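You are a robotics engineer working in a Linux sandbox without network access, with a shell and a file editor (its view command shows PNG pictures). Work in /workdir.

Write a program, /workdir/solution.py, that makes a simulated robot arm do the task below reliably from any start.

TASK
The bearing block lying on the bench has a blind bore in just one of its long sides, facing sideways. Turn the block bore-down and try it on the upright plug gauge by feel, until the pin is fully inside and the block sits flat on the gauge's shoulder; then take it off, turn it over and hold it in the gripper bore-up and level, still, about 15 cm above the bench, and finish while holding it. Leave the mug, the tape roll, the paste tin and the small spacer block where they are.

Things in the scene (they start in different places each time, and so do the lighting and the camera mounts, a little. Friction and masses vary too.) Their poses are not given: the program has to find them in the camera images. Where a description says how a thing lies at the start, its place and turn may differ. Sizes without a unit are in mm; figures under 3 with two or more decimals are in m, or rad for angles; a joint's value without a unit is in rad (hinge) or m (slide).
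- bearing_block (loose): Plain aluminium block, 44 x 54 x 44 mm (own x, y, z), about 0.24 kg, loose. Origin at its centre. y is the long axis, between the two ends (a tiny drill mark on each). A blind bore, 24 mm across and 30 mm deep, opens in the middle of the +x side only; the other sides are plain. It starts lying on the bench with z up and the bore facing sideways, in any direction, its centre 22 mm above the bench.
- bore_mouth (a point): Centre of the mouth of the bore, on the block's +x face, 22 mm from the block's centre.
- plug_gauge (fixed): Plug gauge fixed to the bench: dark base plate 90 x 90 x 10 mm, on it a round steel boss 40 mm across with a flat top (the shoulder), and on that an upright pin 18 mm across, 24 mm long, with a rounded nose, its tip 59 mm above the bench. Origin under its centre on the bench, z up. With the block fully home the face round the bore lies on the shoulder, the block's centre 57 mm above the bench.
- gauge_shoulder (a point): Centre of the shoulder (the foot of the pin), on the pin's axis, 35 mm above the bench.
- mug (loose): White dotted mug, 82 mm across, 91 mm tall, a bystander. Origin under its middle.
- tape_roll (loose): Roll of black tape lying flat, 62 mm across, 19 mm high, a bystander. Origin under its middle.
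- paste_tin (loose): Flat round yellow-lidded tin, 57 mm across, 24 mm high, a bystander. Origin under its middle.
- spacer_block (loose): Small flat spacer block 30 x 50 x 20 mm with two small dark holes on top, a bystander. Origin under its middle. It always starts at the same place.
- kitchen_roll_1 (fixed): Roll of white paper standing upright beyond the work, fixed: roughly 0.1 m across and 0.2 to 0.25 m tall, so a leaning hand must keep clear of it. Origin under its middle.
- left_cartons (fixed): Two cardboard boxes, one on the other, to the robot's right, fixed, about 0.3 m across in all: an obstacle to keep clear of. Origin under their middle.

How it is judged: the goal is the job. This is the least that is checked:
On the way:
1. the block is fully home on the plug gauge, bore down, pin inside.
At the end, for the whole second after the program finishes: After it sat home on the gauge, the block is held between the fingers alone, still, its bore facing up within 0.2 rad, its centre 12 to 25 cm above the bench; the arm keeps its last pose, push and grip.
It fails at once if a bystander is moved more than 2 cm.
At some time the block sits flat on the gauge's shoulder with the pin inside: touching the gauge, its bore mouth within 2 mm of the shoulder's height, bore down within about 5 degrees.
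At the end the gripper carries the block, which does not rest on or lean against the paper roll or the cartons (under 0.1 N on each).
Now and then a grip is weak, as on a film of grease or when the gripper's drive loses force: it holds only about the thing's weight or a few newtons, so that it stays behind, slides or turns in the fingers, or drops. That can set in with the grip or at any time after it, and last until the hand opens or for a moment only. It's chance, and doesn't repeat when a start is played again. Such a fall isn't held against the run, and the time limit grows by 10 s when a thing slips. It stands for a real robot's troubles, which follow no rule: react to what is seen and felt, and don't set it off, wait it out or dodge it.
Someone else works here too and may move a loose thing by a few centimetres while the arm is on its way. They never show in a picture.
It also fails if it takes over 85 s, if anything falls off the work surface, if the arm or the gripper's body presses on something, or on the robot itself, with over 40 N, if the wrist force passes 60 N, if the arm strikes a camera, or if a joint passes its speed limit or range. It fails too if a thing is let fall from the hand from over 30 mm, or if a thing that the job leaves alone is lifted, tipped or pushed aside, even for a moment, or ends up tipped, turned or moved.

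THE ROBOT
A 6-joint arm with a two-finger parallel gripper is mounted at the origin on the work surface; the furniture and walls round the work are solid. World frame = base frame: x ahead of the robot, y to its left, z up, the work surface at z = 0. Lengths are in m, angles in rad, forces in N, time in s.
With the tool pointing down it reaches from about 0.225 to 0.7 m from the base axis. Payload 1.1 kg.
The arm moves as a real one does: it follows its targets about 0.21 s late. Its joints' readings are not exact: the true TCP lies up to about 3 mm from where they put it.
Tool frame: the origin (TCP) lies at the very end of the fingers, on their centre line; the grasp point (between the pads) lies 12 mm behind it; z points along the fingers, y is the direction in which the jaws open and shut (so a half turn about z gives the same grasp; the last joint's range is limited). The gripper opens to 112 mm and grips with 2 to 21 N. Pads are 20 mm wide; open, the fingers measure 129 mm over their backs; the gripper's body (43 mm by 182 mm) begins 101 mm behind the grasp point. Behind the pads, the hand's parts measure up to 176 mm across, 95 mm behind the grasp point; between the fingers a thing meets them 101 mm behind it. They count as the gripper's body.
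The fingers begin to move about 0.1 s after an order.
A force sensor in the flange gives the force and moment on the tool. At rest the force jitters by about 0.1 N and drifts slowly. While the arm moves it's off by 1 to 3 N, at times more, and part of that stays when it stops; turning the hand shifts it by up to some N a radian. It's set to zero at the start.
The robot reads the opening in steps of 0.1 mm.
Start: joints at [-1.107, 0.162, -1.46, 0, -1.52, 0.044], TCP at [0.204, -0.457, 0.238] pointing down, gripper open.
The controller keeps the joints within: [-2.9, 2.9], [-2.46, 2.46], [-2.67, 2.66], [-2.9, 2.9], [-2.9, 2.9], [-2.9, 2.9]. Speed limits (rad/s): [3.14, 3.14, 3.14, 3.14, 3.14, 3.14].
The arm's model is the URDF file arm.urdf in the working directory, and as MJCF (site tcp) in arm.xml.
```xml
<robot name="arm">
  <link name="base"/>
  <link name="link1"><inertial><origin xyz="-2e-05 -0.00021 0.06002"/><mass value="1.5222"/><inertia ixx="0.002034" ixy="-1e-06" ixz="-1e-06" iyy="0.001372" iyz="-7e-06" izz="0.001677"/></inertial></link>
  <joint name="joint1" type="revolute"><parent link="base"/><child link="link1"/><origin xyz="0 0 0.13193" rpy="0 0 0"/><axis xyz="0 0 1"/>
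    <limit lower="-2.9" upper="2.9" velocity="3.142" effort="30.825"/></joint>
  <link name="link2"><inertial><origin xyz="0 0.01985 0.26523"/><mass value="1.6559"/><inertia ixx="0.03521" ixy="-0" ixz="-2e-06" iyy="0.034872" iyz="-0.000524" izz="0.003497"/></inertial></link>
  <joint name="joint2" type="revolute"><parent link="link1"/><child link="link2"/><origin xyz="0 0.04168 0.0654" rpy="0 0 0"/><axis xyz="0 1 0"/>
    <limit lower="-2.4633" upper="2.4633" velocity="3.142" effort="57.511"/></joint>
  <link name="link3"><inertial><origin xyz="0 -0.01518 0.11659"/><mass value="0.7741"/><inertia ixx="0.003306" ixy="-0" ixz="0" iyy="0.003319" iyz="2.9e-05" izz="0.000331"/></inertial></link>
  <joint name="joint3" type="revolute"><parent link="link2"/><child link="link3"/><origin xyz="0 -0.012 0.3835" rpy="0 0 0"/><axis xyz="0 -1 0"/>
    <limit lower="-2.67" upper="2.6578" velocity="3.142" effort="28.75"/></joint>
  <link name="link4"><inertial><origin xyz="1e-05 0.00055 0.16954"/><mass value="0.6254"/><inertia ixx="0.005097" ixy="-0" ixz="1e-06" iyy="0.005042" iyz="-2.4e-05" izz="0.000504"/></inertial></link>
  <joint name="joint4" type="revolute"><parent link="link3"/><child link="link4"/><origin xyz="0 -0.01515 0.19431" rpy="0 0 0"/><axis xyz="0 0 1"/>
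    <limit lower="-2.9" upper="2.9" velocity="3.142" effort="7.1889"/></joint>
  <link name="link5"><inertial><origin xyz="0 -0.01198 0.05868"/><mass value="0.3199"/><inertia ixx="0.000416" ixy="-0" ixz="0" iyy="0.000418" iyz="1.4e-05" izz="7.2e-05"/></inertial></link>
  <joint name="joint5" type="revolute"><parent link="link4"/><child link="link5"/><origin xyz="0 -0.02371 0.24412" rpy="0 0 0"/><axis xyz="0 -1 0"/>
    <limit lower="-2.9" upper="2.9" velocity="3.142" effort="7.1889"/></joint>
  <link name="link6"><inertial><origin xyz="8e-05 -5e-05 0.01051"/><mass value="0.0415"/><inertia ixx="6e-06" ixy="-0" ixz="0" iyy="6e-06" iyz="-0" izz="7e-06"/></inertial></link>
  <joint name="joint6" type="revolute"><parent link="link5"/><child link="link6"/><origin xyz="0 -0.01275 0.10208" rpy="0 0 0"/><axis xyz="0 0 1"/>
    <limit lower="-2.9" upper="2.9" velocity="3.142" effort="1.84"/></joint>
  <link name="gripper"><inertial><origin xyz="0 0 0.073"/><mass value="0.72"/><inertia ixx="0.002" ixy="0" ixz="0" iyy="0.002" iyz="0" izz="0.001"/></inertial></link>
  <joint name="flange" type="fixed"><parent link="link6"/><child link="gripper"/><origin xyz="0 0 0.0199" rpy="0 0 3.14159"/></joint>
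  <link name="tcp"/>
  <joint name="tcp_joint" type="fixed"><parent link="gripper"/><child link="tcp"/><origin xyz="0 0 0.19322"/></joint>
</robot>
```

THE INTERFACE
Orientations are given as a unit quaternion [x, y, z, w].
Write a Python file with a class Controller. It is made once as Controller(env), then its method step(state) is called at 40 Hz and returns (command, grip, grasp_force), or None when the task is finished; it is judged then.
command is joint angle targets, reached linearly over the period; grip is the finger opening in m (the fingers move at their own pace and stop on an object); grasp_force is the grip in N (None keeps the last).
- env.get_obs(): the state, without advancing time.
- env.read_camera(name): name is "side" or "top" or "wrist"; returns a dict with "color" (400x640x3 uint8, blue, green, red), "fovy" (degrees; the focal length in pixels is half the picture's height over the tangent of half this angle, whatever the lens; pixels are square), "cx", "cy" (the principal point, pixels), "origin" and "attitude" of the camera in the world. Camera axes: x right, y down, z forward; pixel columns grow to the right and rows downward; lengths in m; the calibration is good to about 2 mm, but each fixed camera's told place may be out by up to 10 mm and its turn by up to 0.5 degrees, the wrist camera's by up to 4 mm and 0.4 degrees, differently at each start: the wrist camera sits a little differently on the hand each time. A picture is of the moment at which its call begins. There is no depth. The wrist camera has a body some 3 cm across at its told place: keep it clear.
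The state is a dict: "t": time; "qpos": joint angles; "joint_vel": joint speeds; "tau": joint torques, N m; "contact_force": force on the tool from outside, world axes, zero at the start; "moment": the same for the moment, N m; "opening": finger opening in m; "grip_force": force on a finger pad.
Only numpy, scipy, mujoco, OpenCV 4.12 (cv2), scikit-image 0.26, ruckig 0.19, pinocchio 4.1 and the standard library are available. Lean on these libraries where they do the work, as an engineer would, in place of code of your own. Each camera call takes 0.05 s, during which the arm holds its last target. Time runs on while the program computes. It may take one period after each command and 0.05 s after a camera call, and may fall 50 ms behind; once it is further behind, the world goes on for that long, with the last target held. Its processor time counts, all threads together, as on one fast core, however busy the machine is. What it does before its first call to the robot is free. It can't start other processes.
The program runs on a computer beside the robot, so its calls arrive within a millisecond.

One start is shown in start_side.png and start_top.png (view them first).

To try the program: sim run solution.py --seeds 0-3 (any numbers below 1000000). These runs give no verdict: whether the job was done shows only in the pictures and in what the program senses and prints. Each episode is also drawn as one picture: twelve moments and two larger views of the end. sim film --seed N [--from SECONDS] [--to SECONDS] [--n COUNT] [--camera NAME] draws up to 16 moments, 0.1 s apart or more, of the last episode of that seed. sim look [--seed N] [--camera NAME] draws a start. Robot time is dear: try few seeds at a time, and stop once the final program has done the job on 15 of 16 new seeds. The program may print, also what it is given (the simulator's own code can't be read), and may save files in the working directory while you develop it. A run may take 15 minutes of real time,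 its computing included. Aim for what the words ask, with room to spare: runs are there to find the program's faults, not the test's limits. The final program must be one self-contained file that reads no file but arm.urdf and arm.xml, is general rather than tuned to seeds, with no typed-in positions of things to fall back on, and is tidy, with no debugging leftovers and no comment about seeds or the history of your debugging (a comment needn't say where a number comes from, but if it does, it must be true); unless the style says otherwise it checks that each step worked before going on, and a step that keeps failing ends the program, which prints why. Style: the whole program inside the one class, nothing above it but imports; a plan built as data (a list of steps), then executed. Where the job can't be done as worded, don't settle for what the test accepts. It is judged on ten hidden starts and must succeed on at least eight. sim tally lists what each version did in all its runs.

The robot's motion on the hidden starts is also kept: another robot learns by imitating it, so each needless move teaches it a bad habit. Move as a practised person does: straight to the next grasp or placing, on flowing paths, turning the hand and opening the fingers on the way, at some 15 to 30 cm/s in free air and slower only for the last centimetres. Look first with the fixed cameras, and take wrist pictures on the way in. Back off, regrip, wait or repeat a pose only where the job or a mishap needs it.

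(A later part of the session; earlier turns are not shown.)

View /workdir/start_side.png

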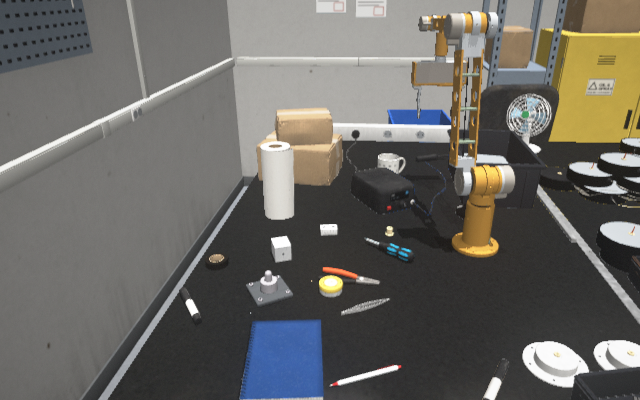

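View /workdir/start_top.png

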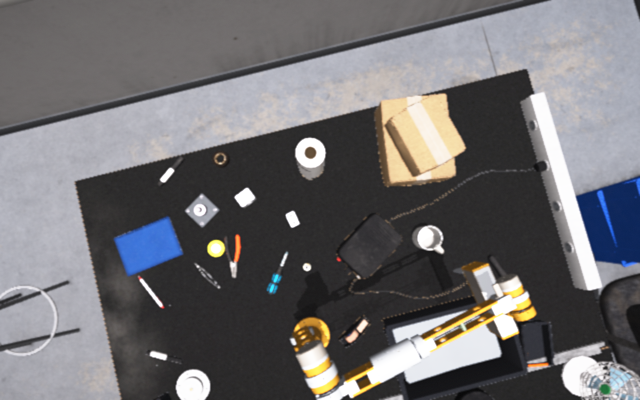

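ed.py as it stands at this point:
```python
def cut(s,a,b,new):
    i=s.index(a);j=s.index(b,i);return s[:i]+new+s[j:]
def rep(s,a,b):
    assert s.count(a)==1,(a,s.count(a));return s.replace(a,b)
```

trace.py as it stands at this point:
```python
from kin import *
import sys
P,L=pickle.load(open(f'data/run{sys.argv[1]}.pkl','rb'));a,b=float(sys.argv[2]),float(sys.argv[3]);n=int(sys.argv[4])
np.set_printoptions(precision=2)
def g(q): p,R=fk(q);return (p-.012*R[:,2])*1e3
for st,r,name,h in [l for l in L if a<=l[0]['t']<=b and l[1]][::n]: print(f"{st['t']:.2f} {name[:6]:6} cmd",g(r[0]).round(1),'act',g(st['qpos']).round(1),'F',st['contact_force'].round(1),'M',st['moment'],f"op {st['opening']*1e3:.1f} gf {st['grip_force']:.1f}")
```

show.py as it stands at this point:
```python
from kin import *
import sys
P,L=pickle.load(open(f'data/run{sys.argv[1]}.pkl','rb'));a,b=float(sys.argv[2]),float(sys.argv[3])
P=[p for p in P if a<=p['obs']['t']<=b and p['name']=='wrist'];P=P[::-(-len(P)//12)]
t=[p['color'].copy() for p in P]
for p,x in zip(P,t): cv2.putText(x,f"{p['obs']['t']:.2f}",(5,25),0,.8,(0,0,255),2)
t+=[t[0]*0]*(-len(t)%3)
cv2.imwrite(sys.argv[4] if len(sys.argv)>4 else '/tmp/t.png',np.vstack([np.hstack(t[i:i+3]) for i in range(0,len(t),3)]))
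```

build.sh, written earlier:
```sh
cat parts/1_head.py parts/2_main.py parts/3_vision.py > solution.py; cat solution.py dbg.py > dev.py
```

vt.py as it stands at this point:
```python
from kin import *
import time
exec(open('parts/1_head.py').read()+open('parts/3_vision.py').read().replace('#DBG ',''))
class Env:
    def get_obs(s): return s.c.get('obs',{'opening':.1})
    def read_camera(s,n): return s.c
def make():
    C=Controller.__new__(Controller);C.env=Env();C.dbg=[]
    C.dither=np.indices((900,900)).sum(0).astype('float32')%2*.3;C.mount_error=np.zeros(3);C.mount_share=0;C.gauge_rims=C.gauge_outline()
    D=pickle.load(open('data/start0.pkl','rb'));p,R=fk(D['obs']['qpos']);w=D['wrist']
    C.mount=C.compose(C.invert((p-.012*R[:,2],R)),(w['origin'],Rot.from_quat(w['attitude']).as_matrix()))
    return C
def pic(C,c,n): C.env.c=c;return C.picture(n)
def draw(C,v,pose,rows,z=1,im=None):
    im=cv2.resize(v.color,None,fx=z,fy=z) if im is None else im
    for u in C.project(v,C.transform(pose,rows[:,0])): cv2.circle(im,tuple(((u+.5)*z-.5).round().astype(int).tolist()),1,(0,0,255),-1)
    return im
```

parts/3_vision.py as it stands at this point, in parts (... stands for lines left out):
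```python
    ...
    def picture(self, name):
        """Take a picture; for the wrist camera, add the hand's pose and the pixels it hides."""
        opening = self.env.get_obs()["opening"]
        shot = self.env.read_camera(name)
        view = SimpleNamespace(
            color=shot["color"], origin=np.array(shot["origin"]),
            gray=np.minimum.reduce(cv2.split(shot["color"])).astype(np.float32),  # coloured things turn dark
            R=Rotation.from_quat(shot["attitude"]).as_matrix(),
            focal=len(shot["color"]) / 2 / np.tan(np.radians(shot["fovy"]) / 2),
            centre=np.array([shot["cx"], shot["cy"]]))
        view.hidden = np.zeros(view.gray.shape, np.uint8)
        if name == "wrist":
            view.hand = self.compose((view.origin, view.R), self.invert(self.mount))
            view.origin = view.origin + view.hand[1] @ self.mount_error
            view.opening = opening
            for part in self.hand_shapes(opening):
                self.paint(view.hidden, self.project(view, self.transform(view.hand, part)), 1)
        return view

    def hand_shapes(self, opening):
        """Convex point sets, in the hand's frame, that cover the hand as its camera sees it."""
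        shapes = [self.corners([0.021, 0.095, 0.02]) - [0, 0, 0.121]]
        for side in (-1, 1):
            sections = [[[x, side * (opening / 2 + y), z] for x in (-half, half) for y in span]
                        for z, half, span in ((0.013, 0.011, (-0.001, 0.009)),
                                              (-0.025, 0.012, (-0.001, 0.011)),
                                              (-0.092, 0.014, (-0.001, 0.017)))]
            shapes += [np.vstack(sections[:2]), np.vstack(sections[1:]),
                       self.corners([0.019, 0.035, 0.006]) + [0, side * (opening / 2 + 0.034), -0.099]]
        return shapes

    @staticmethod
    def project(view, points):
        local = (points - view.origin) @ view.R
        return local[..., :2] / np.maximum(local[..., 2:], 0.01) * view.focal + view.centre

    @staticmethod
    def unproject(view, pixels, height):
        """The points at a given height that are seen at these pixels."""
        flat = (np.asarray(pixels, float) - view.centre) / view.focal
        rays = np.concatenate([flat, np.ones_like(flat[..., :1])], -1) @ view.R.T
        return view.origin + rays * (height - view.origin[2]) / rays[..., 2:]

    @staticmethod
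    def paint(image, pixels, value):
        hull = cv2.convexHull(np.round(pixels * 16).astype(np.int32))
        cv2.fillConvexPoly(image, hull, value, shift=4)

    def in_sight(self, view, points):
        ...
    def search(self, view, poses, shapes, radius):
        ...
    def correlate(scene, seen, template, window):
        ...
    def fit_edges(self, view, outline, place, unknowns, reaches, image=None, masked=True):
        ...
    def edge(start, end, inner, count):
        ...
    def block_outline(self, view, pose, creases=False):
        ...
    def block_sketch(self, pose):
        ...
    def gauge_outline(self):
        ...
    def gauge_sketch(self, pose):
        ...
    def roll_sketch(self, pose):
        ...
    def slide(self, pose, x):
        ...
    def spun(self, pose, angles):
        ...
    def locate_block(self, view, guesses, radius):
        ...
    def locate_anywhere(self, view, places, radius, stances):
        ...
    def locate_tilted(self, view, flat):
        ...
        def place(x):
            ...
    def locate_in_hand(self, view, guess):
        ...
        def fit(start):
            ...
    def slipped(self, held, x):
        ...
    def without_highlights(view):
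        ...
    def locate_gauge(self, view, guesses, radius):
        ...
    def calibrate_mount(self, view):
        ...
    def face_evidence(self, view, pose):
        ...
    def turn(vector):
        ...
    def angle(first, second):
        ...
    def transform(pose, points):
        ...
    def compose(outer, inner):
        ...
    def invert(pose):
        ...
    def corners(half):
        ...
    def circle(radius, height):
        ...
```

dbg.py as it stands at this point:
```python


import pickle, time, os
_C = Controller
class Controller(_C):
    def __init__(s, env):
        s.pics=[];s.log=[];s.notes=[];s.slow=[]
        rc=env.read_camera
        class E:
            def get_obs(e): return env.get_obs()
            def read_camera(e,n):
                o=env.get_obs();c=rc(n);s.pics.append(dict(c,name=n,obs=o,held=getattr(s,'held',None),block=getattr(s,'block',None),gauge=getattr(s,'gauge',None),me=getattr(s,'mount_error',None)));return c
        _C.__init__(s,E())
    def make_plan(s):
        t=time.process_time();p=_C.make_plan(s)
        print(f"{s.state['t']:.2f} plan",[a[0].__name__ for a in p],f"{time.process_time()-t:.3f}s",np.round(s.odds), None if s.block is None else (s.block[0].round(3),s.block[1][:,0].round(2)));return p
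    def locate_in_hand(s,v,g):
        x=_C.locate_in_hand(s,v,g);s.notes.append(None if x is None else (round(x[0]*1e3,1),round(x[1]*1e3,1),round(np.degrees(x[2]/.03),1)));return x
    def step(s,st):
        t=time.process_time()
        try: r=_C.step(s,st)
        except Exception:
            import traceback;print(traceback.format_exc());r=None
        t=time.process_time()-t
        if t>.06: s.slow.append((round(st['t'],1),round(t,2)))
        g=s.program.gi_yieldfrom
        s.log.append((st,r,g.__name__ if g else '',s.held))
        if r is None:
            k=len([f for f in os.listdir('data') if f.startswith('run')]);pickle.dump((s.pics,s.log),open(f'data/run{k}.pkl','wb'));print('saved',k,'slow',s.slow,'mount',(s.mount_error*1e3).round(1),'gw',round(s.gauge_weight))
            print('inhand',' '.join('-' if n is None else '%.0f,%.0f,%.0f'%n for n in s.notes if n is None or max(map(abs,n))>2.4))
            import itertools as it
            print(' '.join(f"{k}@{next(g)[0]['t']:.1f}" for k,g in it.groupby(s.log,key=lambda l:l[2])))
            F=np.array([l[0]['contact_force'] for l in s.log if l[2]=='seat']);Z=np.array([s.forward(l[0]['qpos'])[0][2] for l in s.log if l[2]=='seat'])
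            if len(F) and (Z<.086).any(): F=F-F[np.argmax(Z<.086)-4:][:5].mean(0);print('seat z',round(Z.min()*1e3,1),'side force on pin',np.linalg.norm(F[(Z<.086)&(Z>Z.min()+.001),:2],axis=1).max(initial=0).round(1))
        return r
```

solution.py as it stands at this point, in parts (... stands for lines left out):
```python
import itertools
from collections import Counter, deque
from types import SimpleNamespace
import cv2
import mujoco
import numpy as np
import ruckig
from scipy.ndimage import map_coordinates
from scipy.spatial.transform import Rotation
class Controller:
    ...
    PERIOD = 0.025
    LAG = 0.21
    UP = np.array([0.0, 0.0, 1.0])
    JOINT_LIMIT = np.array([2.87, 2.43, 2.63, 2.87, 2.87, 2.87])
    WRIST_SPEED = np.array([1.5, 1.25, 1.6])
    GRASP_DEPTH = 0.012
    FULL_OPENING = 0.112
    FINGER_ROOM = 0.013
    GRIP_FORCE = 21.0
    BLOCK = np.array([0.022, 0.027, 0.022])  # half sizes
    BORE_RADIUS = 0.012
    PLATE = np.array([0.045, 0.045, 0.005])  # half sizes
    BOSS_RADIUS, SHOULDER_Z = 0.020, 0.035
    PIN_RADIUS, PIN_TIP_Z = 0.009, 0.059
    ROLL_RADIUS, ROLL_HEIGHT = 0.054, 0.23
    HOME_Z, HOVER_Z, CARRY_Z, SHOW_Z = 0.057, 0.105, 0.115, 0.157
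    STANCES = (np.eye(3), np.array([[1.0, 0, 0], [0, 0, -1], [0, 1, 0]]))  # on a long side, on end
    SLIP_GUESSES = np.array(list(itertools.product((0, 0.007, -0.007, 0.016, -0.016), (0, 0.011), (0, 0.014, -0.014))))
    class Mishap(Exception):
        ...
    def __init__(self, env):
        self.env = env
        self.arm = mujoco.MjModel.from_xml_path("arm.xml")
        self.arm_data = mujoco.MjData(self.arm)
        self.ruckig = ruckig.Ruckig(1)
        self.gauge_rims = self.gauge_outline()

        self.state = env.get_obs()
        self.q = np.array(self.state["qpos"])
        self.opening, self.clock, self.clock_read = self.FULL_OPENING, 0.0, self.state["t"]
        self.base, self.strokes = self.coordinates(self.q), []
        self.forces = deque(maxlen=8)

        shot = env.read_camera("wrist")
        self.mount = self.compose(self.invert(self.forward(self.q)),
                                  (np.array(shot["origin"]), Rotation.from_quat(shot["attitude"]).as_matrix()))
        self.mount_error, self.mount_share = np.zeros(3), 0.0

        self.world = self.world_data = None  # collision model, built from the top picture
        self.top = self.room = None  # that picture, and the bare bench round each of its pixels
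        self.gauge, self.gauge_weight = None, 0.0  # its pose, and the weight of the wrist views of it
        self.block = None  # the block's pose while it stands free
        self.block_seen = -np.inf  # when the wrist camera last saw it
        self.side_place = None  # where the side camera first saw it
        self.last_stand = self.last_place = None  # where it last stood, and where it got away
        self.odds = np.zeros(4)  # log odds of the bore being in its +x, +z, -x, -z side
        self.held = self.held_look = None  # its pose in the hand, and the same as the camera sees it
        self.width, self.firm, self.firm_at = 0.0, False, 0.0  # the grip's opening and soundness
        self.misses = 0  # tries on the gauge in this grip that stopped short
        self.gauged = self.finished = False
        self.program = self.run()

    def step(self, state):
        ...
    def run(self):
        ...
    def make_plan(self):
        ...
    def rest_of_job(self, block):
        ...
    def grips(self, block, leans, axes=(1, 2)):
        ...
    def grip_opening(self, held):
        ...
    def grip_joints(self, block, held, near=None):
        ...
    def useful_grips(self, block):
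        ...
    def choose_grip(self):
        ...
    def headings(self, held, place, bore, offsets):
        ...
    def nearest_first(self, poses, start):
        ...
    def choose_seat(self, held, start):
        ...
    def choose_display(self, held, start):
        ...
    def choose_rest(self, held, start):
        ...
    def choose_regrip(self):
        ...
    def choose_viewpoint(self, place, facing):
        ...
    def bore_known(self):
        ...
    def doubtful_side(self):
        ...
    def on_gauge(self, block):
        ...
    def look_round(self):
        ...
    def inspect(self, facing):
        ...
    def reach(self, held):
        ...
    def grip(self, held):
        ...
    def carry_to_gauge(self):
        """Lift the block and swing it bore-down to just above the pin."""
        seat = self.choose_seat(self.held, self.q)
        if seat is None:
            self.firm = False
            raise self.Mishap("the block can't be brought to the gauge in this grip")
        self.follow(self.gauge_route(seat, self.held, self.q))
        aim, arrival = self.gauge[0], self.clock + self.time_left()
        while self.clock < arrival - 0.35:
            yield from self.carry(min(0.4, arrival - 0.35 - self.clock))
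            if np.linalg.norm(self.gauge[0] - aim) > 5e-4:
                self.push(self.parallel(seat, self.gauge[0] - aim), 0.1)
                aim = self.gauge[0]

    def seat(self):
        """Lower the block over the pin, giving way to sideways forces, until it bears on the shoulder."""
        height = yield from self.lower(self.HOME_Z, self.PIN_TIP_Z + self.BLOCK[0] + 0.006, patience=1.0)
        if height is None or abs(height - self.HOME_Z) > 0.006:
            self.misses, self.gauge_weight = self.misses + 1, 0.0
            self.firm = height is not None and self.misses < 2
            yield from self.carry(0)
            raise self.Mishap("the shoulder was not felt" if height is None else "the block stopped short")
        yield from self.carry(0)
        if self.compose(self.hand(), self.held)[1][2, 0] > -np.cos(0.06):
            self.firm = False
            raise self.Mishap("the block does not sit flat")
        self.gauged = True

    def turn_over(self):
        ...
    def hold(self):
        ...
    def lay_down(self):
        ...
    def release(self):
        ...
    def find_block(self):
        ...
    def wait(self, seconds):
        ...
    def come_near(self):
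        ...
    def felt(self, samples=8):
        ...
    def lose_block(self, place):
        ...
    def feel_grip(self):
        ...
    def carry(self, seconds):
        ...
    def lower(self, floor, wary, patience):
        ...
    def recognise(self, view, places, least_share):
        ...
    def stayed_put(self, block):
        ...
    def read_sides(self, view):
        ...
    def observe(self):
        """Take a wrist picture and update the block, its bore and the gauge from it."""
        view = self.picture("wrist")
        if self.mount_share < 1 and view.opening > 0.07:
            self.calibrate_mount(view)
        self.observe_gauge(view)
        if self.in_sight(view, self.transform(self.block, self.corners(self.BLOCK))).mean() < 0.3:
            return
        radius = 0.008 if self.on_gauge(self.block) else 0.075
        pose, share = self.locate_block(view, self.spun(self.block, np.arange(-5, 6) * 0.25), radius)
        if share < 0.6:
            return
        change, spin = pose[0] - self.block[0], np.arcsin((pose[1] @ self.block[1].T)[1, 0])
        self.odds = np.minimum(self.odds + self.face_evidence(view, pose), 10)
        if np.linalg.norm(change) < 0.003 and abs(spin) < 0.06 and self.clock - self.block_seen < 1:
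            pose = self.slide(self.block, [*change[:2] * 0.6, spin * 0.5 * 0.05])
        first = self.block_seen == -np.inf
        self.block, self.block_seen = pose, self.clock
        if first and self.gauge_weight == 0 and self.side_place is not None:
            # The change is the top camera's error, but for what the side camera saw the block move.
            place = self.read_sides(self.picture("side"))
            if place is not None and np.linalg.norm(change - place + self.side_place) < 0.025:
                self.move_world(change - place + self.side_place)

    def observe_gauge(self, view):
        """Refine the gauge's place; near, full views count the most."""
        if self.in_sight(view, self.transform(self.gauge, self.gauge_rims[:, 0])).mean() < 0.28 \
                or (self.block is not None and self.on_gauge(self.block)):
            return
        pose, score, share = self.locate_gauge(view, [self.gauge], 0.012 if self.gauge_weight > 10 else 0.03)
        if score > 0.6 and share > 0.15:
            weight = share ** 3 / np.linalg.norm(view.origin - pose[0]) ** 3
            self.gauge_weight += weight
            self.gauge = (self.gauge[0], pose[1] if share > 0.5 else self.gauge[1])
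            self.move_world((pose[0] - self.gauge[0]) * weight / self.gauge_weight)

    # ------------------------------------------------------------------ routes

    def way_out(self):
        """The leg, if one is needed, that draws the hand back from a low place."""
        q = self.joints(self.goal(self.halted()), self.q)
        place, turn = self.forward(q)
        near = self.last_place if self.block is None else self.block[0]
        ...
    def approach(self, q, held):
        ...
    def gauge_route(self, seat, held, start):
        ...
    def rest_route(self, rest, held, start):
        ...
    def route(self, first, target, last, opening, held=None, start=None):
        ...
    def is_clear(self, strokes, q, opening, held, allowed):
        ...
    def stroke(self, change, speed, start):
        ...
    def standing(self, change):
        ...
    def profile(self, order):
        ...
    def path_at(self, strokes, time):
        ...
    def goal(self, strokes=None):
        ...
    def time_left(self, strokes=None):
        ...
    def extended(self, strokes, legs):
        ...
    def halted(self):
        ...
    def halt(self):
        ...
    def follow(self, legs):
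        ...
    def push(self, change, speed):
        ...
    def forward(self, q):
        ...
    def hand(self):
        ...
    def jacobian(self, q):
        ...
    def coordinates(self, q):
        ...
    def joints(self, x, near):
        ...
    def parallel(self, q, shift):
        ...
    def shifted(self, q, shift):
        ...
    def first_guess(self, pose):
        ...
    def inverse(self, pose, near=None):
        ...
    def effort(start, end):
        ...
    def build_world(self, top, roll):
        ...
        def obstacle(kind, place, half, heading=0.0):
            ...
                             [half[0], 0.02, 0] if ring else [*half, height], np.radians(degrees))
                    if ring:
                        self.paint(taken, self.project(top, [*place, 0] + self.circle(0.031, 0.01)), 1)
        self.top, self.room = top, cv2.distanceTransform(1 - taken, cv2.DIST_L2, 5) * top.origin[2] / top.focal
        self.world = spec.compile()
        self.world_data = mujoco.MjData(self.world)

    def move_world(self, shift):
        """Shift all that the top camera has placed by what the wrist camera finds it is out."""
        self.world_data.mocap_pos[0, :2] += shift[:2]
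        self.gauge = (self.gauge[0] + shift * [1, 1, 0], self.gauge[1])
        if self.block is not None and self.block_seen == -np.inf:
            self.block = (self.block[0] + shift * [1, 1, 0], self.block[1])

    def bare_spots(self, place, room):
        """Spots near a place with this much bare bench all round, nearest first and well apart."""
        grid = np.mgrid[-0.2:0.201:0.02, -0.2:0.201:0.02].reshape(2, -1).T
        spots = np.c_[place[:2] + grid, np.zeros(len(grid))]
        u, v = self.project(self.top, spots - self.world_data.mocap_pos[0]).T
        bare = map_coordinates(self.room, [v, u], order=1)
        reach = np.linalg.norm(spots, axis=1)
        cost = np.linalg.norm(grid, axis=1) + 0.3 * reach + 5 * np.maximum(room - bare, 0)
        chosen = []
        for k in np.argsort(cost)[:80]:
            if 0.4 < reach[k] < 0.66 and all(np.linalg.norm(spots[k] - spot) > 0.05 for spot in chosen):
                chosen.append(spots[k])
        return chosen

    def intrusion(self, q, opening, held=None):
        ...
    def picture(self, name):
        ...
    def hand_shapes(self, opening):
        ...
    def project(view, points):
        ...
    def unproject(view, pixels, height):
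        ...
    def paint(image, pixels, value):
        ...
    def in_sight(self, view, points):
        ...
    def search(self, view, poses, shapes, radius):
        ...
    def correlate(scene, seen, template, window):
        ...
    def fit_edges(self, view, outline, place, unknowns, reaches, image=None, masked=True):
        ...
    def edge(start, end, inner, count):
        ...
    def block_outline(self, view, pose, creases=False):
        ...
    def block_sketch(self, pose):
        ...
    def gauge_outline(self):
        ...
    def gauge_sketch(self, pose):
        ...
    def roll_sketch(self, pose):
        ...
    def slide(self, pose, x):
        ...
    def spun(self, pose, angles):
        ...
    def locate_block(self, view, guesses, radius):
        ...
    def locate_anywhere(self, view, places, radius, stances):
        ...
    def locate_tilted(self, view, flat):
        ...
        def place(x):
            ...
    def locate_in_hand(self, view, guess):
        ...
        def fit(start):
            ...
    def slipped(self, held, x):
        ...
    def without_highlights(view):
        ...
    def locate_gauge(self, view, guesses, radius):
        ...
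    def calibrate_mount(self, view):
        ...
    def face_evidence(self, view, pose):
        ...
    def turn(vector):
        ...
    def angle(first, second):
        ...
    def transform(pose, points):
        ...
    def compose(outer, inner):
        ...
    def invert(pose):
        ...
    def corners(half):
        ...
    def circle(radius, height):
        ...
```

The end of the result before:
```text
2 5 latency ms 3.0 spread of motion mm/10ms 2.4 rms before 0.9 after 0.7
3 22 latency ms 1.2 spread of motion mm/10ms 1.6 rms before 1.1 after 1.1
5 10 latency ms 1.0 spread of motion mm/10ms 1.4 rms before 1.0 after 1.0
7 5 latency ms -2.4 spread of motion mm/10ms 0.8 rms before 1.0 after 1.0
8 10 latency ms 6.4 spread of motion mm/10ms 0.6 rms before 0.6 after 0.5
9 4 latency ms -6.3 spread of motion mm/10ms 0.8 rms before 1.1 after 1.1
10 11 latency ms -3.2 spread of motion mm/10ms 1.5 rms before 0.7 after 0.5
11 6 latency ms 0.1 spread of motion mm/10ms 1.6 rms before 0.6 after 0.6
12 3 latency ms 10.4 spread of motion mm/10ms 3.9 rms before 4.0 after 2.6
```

```bash
cd /workdir; python - <<'E'
from ed import *
s=open('parts/3_vision.py').read()
s=rep(s,'''        opening = self.env.get_obs()["opening"]
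''','''        state = self.env.get_obs()
''')
s=rep(s,"            view.opening = opening\n            for part in self.hand_shapes(opening):","""            view.opening = state["opening"]
            view.twist = self.jacobian(state["qpos"])[1] @ state["joint_vel"]
            for part in self.hand_shapes(view.opening):""")
s=rep(s,"    def hand_shapes(",'''    @staticmethod
    def variance(view, place, share):
        """Of a place measured in a wrist picture: it grows with distance, hidden edges and motion blur."""
        speed = np.linalg.norm(view.twist[:3] + np.cross(view.twist[3:], place - view.hand[0]))
        return (0.003 * np.linalg.norm(view.origin - place) / share) ** 2 + (0.008 * speed) ** 2 + 0.001 ** 2

    def hand_shapes(''')
open('parts/3_vision.py','w').write(s)
s=open('parts/2_main.py').read()
s=rep(s,"self.gauge, self.gauge_weight = None, 0.0  # its pose, and the weight of the wrist views of it","self.gauge, self.gauge_variance = None, 0.012 ** 2  # the gauge's pose, and how unsure its place is")
s=rep(s,"self.misses, self.gauge_weight = self.misses + 1, 0.0","self.misses, self.gauge_variance = self.misses + 1, 0.012 ** 2")
s=rep(s,"first and self.gauge_weight == 0 and","first and self.gauge_variance > 0.003 ** 2 and")
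s=rep(s,'''        first = self.block_seen == -np.inf
        self.block, self.block_seen = pose, self.clock
''','''        first = self.block_seen == -np.inf
        self.block, self.block_seen = pose, self.clock
''')
s=rep(s,"self.move_world(change - place + self.side_place)","self.move_world(change - place + self.side_place, self.variance(view, pose[0], share) + 0.003 ** 2)")
s=cut(s,"        pose, score, share = self.locate_gauge(view, [self.gauge], 0.012","    # ------------------------------------------------------------------ routes",'''        pose, score, share = self.locate_gauge(view, [self.gauge], min(0.008 + 3 * self.gauge_variance ** 0.5, 0.03))
        if score > 0.6 and share > 0.15:
            self.gauge = (self.gauge[0], pose[1] if share > 0.5 else self.gauge[1])
            self.move_world(pose[0] - self.gauge[0], self.variance(view, pose[0], share))

''')
s=cut(s,"    def move_world(","    def bare_spots",'''    def move_world(self, error, variance):
        """Shift all that the top camera has placed, by an error that the wrist camera has measured."""
        gain = self.gauge_variance / (self.gauge_variance + variance)
        self.gauge_variance *= 1 - gain
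        shift = gain * error * [1, 1, 0]
        self.world_data.mocap_pos[0] += shift
        self.gauge = (self.gauge[0] + shift, self.gauge[1])
        if self.block is not None and self.block_seen == -np.inf:
            self.block = (self.block[0] + shift, self.block[1])

''')
s=s.replace("arrival - 0.35","arrival - 0.25")
open('parts/2_main.py','w').write(s)
s=open('dbg.py').read()
s=rep(s,"round(s.gauge_weight))","round(s.gauge_variance**.5*1e3,1))")
s=rep(s,"        s.log.append(","""        name=g.__name__ if g else ''
        if FAULT and r is not None:
            kind,phase,after=FAULT
            if name==phase and not hasattr(s,'t_ph'): s.t_ph=st['t']
            if hasattr(s,'t_ph') and st['t']>s.t_ph+after and not hasattr(s,'over'):
                if r[1]>0.01: s.over=1
                elif kind=='weak': r=(r[0],r[1],2.0)
                elif st['t']<s.t_ph+after+kind: r=(r[0],s.width+0.0015,r[2])
        s.log.append(""").replace("_C = Controller","_C = Controller\nFAULT=None")
open('dbg.py','w').write(s)
s=open('vt.py').read()
s=rep(s,"    return C\n","    C.jacobian=lambda q:(None,np.zeros((6,6)))\n    return C\n");open('vt.py','w').write(s)
E
sh build.sh; cat > fault.sh <<'E'
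sed "s/^FAULT=None/FAULT=$2/" dev.py > fault.py; sim run fault.py --seeds $1 | grep -v "look_round'\|^1 run"
E
sh fault.sh 12 None; sh fault.sh 14 "(1.0,'carry_to_gauge',0.2)";  sh fault.sh 15 "('weak','carry_to_gauge',1.3)"; sh fault.sh 16 "(1.0,'turn_over',0.2)"
```

```text
seed 12: ran (20.21 s, 0.06 s of it while the program computed)
  peaks (forces smoothed over 0.04 s; joint_speed as a share of its limit): {'wrist_N': 4.05, 'joint_speed': 0.55}
  printed:
    0.23 plan ['inspect'] 0.000s [    0. -1004.     0. -1000.] (array([0.569, 0.272, 0.022]), array([0.96, 0.29, 0.  ]))
    2.08 plan ['reach', 'grip', 'lay_down', 'release'] 0.024s [    0. -1012.    -4. -1000.] (array([0.563, 0.263, 0.022]), array([0.95, 0.3 , 0.  ]))
    7.06 plan ['reach', 'grip', 'carry_to_gauge', 'seat', 'turn_over', 'hold'] 0.014s [    0. -1024.   -16. -1000.] (array([0.563, 0.264, 0.022]), array([ 0.98, -0.2 ,  0.  ]))
    18.9 s: the block went home on the gauge and is held bore-up.
    saved 13 slow [(0.1, 0.1), (2.1, 0.07), (4.8, 0.08)] mount [-0.3 -0.8  2.6] gw 0.6
    inhand - -2,-0,-6 0,1,2 3,-1,2 3,-1,2 2,-0,2
    look_round@0.1 inspect@0.2 reach@2.1 grip@4.4 lay_down@4.8 release@6.8 reach@7.1 grip@10.8 carry_to_gauge@11.2 seat@13.8 turn_over@15.5 hold@18.5 @18.9
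    seat z 55.7 side force on pin 1.0
seed 12 drawn, picture: /workdir/pics/film_18_12.png
seed 14: ran (18.65 s, 0.55 s of it while the program computed)
  peaks (forces smoothed over 0.04 s; joint_speed as a share of its limit): {'wrist_N': 27.38, 'joint_speed': 0.57}
  printed:
    0.17 plan ['reach', 'grip', 'carry_to_gauge', 'seat', 'turn_over', 'hold'] 0.014s [    0. -1000.    -4. -1004.] (array([0.422, 0.089, 0.022]), array([ 0.03, -1.  ,  0.  ]))
    4.7 s, carry_to_gauge: the grip has gone weak
    4.70 plan ['lay_down', 'release'] 0.000s [    0. -1000.   -16. -1004.] None
    5.5 s, lay_down: the block has left the fingers
    5.53 plan ['find_block'] 0.000s [    0. -1000.   -16. -1004.] None
    7.30 plan ['reach', 'grip', 'carry_to_gauge', 'seat', 'turn_over', 'hold'] 0.012s [    0. -1000.   -16. -1004.] (array([0.414, 0.078, 0.022]), array([ 0.05, -1.  ,  0.  ]))
    17.3 s: the block went home on the gauge and is held bore-up.
    saved 14 slow [(0.1, 0.1), (5.1, 0.06), (5.3, 0.06), (6.0, 0.28), (6.7, 0.27), (7.3, 0.12), (15.7, 0.06)] mount [ 2.8 -2.2  0.2] gw 2.0
    inhand 1,4,0 - - -
    look_round@0.1 reach@0.2 grip@3.7 carry_to_gauge@4.1 @4.7 lay_down@4.7 @5.5 find_block@5.5 reach@7.3 grip@9.1 carry_to_gauge@9.4 seat@12.1 turn_over@13.7 hold@16.7 @17.3
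    seat z 56.6 side force on pin 1.0
seed 14 drawn, picture: /workdir/pics/film_19_14.png
seed 15: ran (20.1 s, 0.05 s of it while the program computed)
  peaks (forces smoothed over 0.04 s; joint_speed as a share of its limit): {'wrist_N': 9.77, 'joint_speed': 0.58}
  printed:
    0.23 plan ['inspect'] 0.000s [    0. -1004.     0. -1000.] (array([0.565, 0.192, 0.022]), array([0.73, 0.68, 0.  ]))
    1.77 plan ['reach', 'grip', 'carry_to_gauge', 'seat', 'turn_over', 'hold'] 0.020s [    5. -1000.     0. -1012.] (array([0.561, 0.195, 0.022]), array([-0.71, -0.7 ,  0.  ]))
    6.4 s, carry_to_gauge: the grip has gone weak
    6.42 plan ['lay_down', 'release'] 0.000s [   10. -1000.     0. -1028.] None
    8.97 plan ['reach', 'grip', 'carry_to_gauge', 'seat', 'turn_over', 'hold'] 0.018s [   10. -1000.     0. -1028.] (array([0.482, 0.165, 0.022]), array([ 0.24, -0.97,  0.  ]))
    18.8 s: the block went home on the gauge and is held bore-up.
    saved 15 slow [(0.1, 0.11), (1.8, 0.07), (17.4, 0.07)] mount [-0.1  2.2  4.5] gw 0.5
    inhand -0,3,-1 1,3,-1 -
    look_round@0.1 inspect@0.2 reach@1.8 grip@4.4 carry_to_gauge@4.8 @6.4 lay_down@6.4 release@8.7 reach@9.0 grip@10.7 carry_to_gauge@11.1 seat@13.8 turn_over@15.4 hold@18.4 @18.8
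    seat z 56.3 side force on pin 1.3
seed 15 drawn, picture: /workdir/pics/film_20_15.png
seed 16: ran (17.34 s, 0.17 s of it while the program computed)
  peaks (forces smoothed over 0.04 s; joint_speed as a share of its limit): {'wrist_N': 18.26, 'joint_speed': 0.57}; upsets: ['bearing_block was moved 20 mm at 2.6 s']
  printed:
    0.23 plan ['reach', 'grip', 'carry_to_gauge', 'seat', 'turn_over', 'hold'] 0.019s [    0. -1000.    -4. -1004.] (array([0.453, 0.255, 0.022]), array([ 0.23, -0.97,  0.  ]))
    9.6 s, turn_over: the grip has gone weak
    9.62 plan ['release'] 0.000s [    0. -1000.   -16. -1008.] None
    9.93 plan ['reach', 'grip', 'lay_down', 'release'] 0.046s [    0. -1000.   -16. -1008.] (array([0.536, 0.404, 0.057]), array([-0.,  0., -1.]))
    13.3 s, lay_down: the block has turned in the fingers
    13.40 plan ['lay_down', 'release'] 0.000s [    0. -1000.   -16. -1020.] None
    15.8 s, make_plan: there is no clear way to grip the block where it lies
    15.94 plan ['find_block'] 0.000s [    0. -1000.   -16. -1020.] None
    15.9 s, find_block: there is no clear way to a view of the block
    15.97 plan ['find_block'] 0.000s [    0. -1000.   -16. -1020.] None
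    16.0 s, find_block: there is no clear way to a view of the block
    15.99 plan ['find_block'] 0.000s [    0. -1000.   -16. -1020.] None
    16.0 s, find_block: there is no clear way to a view of the block
    16.02 plan ['find_block'] 0.000s [    0. -1000.   -16. -1020.] None
    16.0 s, find_block: there is no clear way to a view of the block
    16.04 plan ['find_block'] 0.000s [    0. -1000.   -16. -1020.] None
    16.0 s, find_block: there is no clear way to a view of the block
    Giving up: find_block keeps failing.
    saved 16 slow [(0.1, 0.11), (9.5, 0.06), (12.9, 0.06), (13.8, 0.06), (15.8, 0.14)] mount [ 3.3 -0.6  1.5] gw 0.8
    inhand - - 8,2,30 -3,-0,-11
    look_round@0.1 reach@0.2 grip@4.4 carry_to_gauge@4.8 seat@7.5 turn_over@9.0 @9.6 release@9.6 reach@9.9 grip@11.7 lay_down@12.1 @13.3 lay_down@13.4 release@15.5 @15.8
    seat z 56.3 side force on pin 1.1
seed 16 drawn, picture: /workdir/pics/film_21_16.png
```

```bash
cd /workdir; python trace.py 14 4.2 6.4 4; python trace.py 16 9 13.5 6; python show.py 16 9.4 16 /tmp/w.png; python show.py 13 3.6 7.6 /tmp/t.png
```

View /tmp/w.png

View /tmp/t.png

```text
4.20 carry_ cmd [422.8  79.5  23. ] act [423.2  78.8  22.5] F [0.3 1.2 1.2] M [ 0.03  0.05 -0.04] op 53.9 gf 21.0
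4.30 carry_ cmd [422.8  79.5  27.7] act [423.2  78.8  22.5] F [0.4 1.2 1. ] M [ 0.02  0.05 -0.  ] op 53.9 gf 21.0
4.40 carry_ cmd [422.8  79.5  38.2] act [422.6  78.7  22.6] F [ 1.7  2.  -1.9] M [ 0.19 -0.16  0.  ] op 53.9 gf 21.0
4.50 carry_ cmd [422.8  79.5  62.8] act [420.1  77.7  26.2] F [ 1.3  1.3 -0.1] M [ 0.08 -0.03 -0.  ] op 55.0 gf 0.0
4.65 carry_ cmd [422.8  79.5  81. ] act [420.7  78.4  42.1] F [ 0.8  1.1 -1.3] M [ 0.07  0.02 -0.01] op 55.3 gf 0.0
4.75 lay_do cmd [422.8  79.5  96.9] act [421.5  78.8  58.3] F [ 1.3  0.9 -0.2] M [ 0.08 -0.01  0.01] op 55.3 gf 0.0
4.85 lay_do cmd [422.8  79.5 105.7] act [422.3  79.1  75.5] F [ 0.8  1.3 -0. ] M [ 0.07 -0.01 -0.03] op 55.3 gf 0.0
4.95 lay_do cmd [422.8  79.5 104.4] act [422.6  79.2  90. ] F [ 0.6  1.1 -0.2] M [ 0.08  0.02 -0.03] op 55.3 gf 0.0
5.05 lay_do cmd [422.8  79.5  95.2] act [422.8  79.4  98.4] F [0.8 0.9 0.1] M [ 0.06  0.01 -0.03] op 55.3 gf 0.0
5.20 lay_do cmd [422.8  79.5  71.9] act [423.8  80.   99.3] F [0.6 0.7 0.6] M [ 0.05  0.02 -0.02] op 55.3 gf 0.0
5.30 lay_do cmd [422.8  79.5  56. ] act [425.1  81.1  90.6] F [ 0.4  1.  -0.8] M [ 0.07 -0.01 -0.  ] op 55.3 gf 0.0
5.45 lay_do cmd [422.8  79.5  38.6] act [423.8  81.4  69.2] F [0.  0.3 0.4] M [ 0.05  0.01 -0.02] op 52.4 gf 0.0
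5.55 find_b cmd [422.8  79.5  36.2] act [423.5  81.4  55.4] F [ 1.5  0.6 -0.6] M [ 0.08  0.   -0.  ] op 40.8 gf 0.1
5.65 find_b cmd [422.8  79.7  37.7] act [424.8  81.2  54.7] F [-6.4  1.2 24.2] M [-0.38  1.68 -0.22] op 32.1 gf 12.3
5.75 find_b cmd [422.8  80.3  43.1] act [430.   81.5  54.9] F [-2.8 -0.5 25.4] M [-0.95  1.43 -0.05] op 42.6 gf 12.6
5.85 find_b cmd [422.8  81.6  53.7] act [436.   81.4  55.6] F [ 3.1  0.1 19.8] M [-0.52  0.    0.06] op 55.6 gf 10.1
5.95 find_b cmd [422.7  83.3  67.5] act [436.8  81.7  56.8] F [ 4.5  0.6 12.8] M [-0.3  -0.28  0.07] op 68.9 gf 6.2
6.34 find_b cmd [422.1  85.5  88.9] act [421.4  84.   70.7] F [ 0.3  0.6 -0.4] M [ 0.07 -0.01  0.01] op 80.0 gf 0.0
9.00 seat   cmd [534.3 402.6  50.8] act [535.6 401.9  56.3] F [-0.4  2.2  7.1] M [-0.26  0.16  0.17] op 53.9 gf 21.0
9.20 turn_o cmd [534.3 402.6  53.2] act [535.6 401.9  56.3] F [-3.  -0.8 10.6] M [ 0.03 -0.28  0.07] op 53.9 gf 21.0
9.35 turn_o cmd [534.3 402.6  62.6] act [535.6 401.9  56.3] F [-3.  -0.4 10.2] M [-0.04 -0.19  0.06] op 53.9 gf 21.0
9.50 turn_o cmd [534.3 402.6  78.8] act [536.6 403.7  61.3] F [2.6 4.  5.2] M [-0.25  0.19  0.09] op 55.3 gf 0.2
9.70 releas cmd [534.3 402.6 102.2] act [535.7 403.5  77.8] F [2.  4.4 5. ] M [-0.25  0.22  0.11] op 55.3 gf 0.2
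9.85 releas cmd [534.3 402.6 114.7] act [535.3 404.6  96.1] F [3.4 4.1 5.9] M [-0.17  0.09  0.18] op 66.7 gf 0.0
10.00 reach  cmd [534.  402.5 119.3] act [534.4 405.2 110. ] F [2.7 4.7 5.5] M [-0.16  0.11  0.2 ] op 79.1 gf 0.0
10.15 reach  cmd [530.9 400.1 119.1] act [533.  405.1 116.7] F [3.3 5.  5.6] M [-0.15  0.1   0.2 ] op 80.0 gf 0.0
10.30 reach  cmd [522.1 393.5 117.4] act [531.2 401.8 118. ] F [3.  4.4 5.8] M [-0.16  0.09  0.19] op 80.0 gf 0.0
10.50 reach  cmd [505.7 379.7 114.1] act [525.3 391.4 116.6] F [2.9 5.  5.8] M [-0.15  0.1   0.2 ] op 80.0 gf 0.0
10.70 reach  cmd [489.8 367.7 110.1] act [510.3 381.  114.6] F [4.3 5.1 5. ] M [-0.12  0.08  0.21] op 80.0 gf 0.0
10.90 reach  cmd [489.  367.  100.4] act [492.8 369.1 107.1] F [3.3 5.6 6. ] M [-0.09  0.09  0.2 ] op 80.0 gf 0.0
11.05 reach  cmd [500.8 375.9  88.5] act [488.4 367.8 101.6] F [3.4 4.7 4.3] M [-0.1   0.1   0.18] op 80.0 gf 0.0
11.25 reach  cmd [520.2 390.5  71.5] act [498.3 376.   91. ] F [3.1 5.6 5.1] M [-0.05  0.05  0.18] op 80.0 gf 0.0
11.45 reach  cmd [533.7 400.7  59.7] act [515.1 388.2  74.5] F [4.  5.6 3.8] M [-0.08  0.06  0.17] op 80.0 gf 0.0
11.60 reach  cmd [536.7 402.9  57.1] act [526.  396.3  64.6] F [3.8 5.6 3.6] M [-0.07  0.1   0.19] op 80.0 gf 0.0
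11.75 grip   cmd [536.8 403.   57. ] act [532.9 400.7  59.4] F [4.2 5.3 4.5] M [-0.07  0.05  0.18] op 80.0 gf 0.0
11.90 grip   cmd [536.8 403.   57. ] act [536.  401.8  57.7] F [4.3 5.8 4.6] M [-0.07  0.07  0.19] op 74.6 gf 0.0
12.05 grip   cmd [536.8 403.   57. ] act [537.1 402.   57.3] F [3.6 4.7 4.9] M [-0.1   0.04  0.09] op 55.6 gf 0.0
12.25 lay_do cmd [535.8 401.9  57.3] act [537.1 402.3  57.3] F [2.3 4.7 6.4] M [-0.06  0.06  0.18] op 53.9 gf 21.0
12.40 lay_do cmd [528.6 394.6  58.9] act [537.  402.3  57.3] F [4.4 6.2 6. ] M [ 0.2  -0.2   0.18] op 53.9 gf 21.0
12.60 lay_do cmd [507.4 372.7  63.7] act [531.3 399.6  62.6] F [14.3 15.2 -1. ] M [ 0.84 -0.99  0.26] op 53.9 gf 21.0
12.75 lay_do cmd [488.6 353.3  68.1] act [522.2 392.8  72.8] F [13.1 15.7  3.2] M [ 1.39 -1.33  0.55] op 53.9 gf 21.0
12.90 lay_do cmd [469.7 333.8  72.4] act [497.3 370.1  68. ] F [3.4 9.1 1.3] M [-0.12  0.13  0.28] op 53.9 gf 21.0
13.10 lay_do cmd [447.7 309.2  76.4] act [470.1 335.8  62.1] F [ 3.3  6.3 -1.6] M [-0.24  0.23  0.2 ] op 53.9 gf 21.0
13.25 lay_do cmd [444.9 298.6  72.8] act [452.7 317.   65.5] F [ 2.4  8.7 -1.3] M [0.   0.34 0.31] op 53.9 gf 21.0
13.45 lay_do cmd [460.2 298.7  60.8] act [445.7 300.5  65.4] F [-0.5  8.1 -1.6] M [0.19 0.43 0.28] op 53.9 gf 21.0
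```

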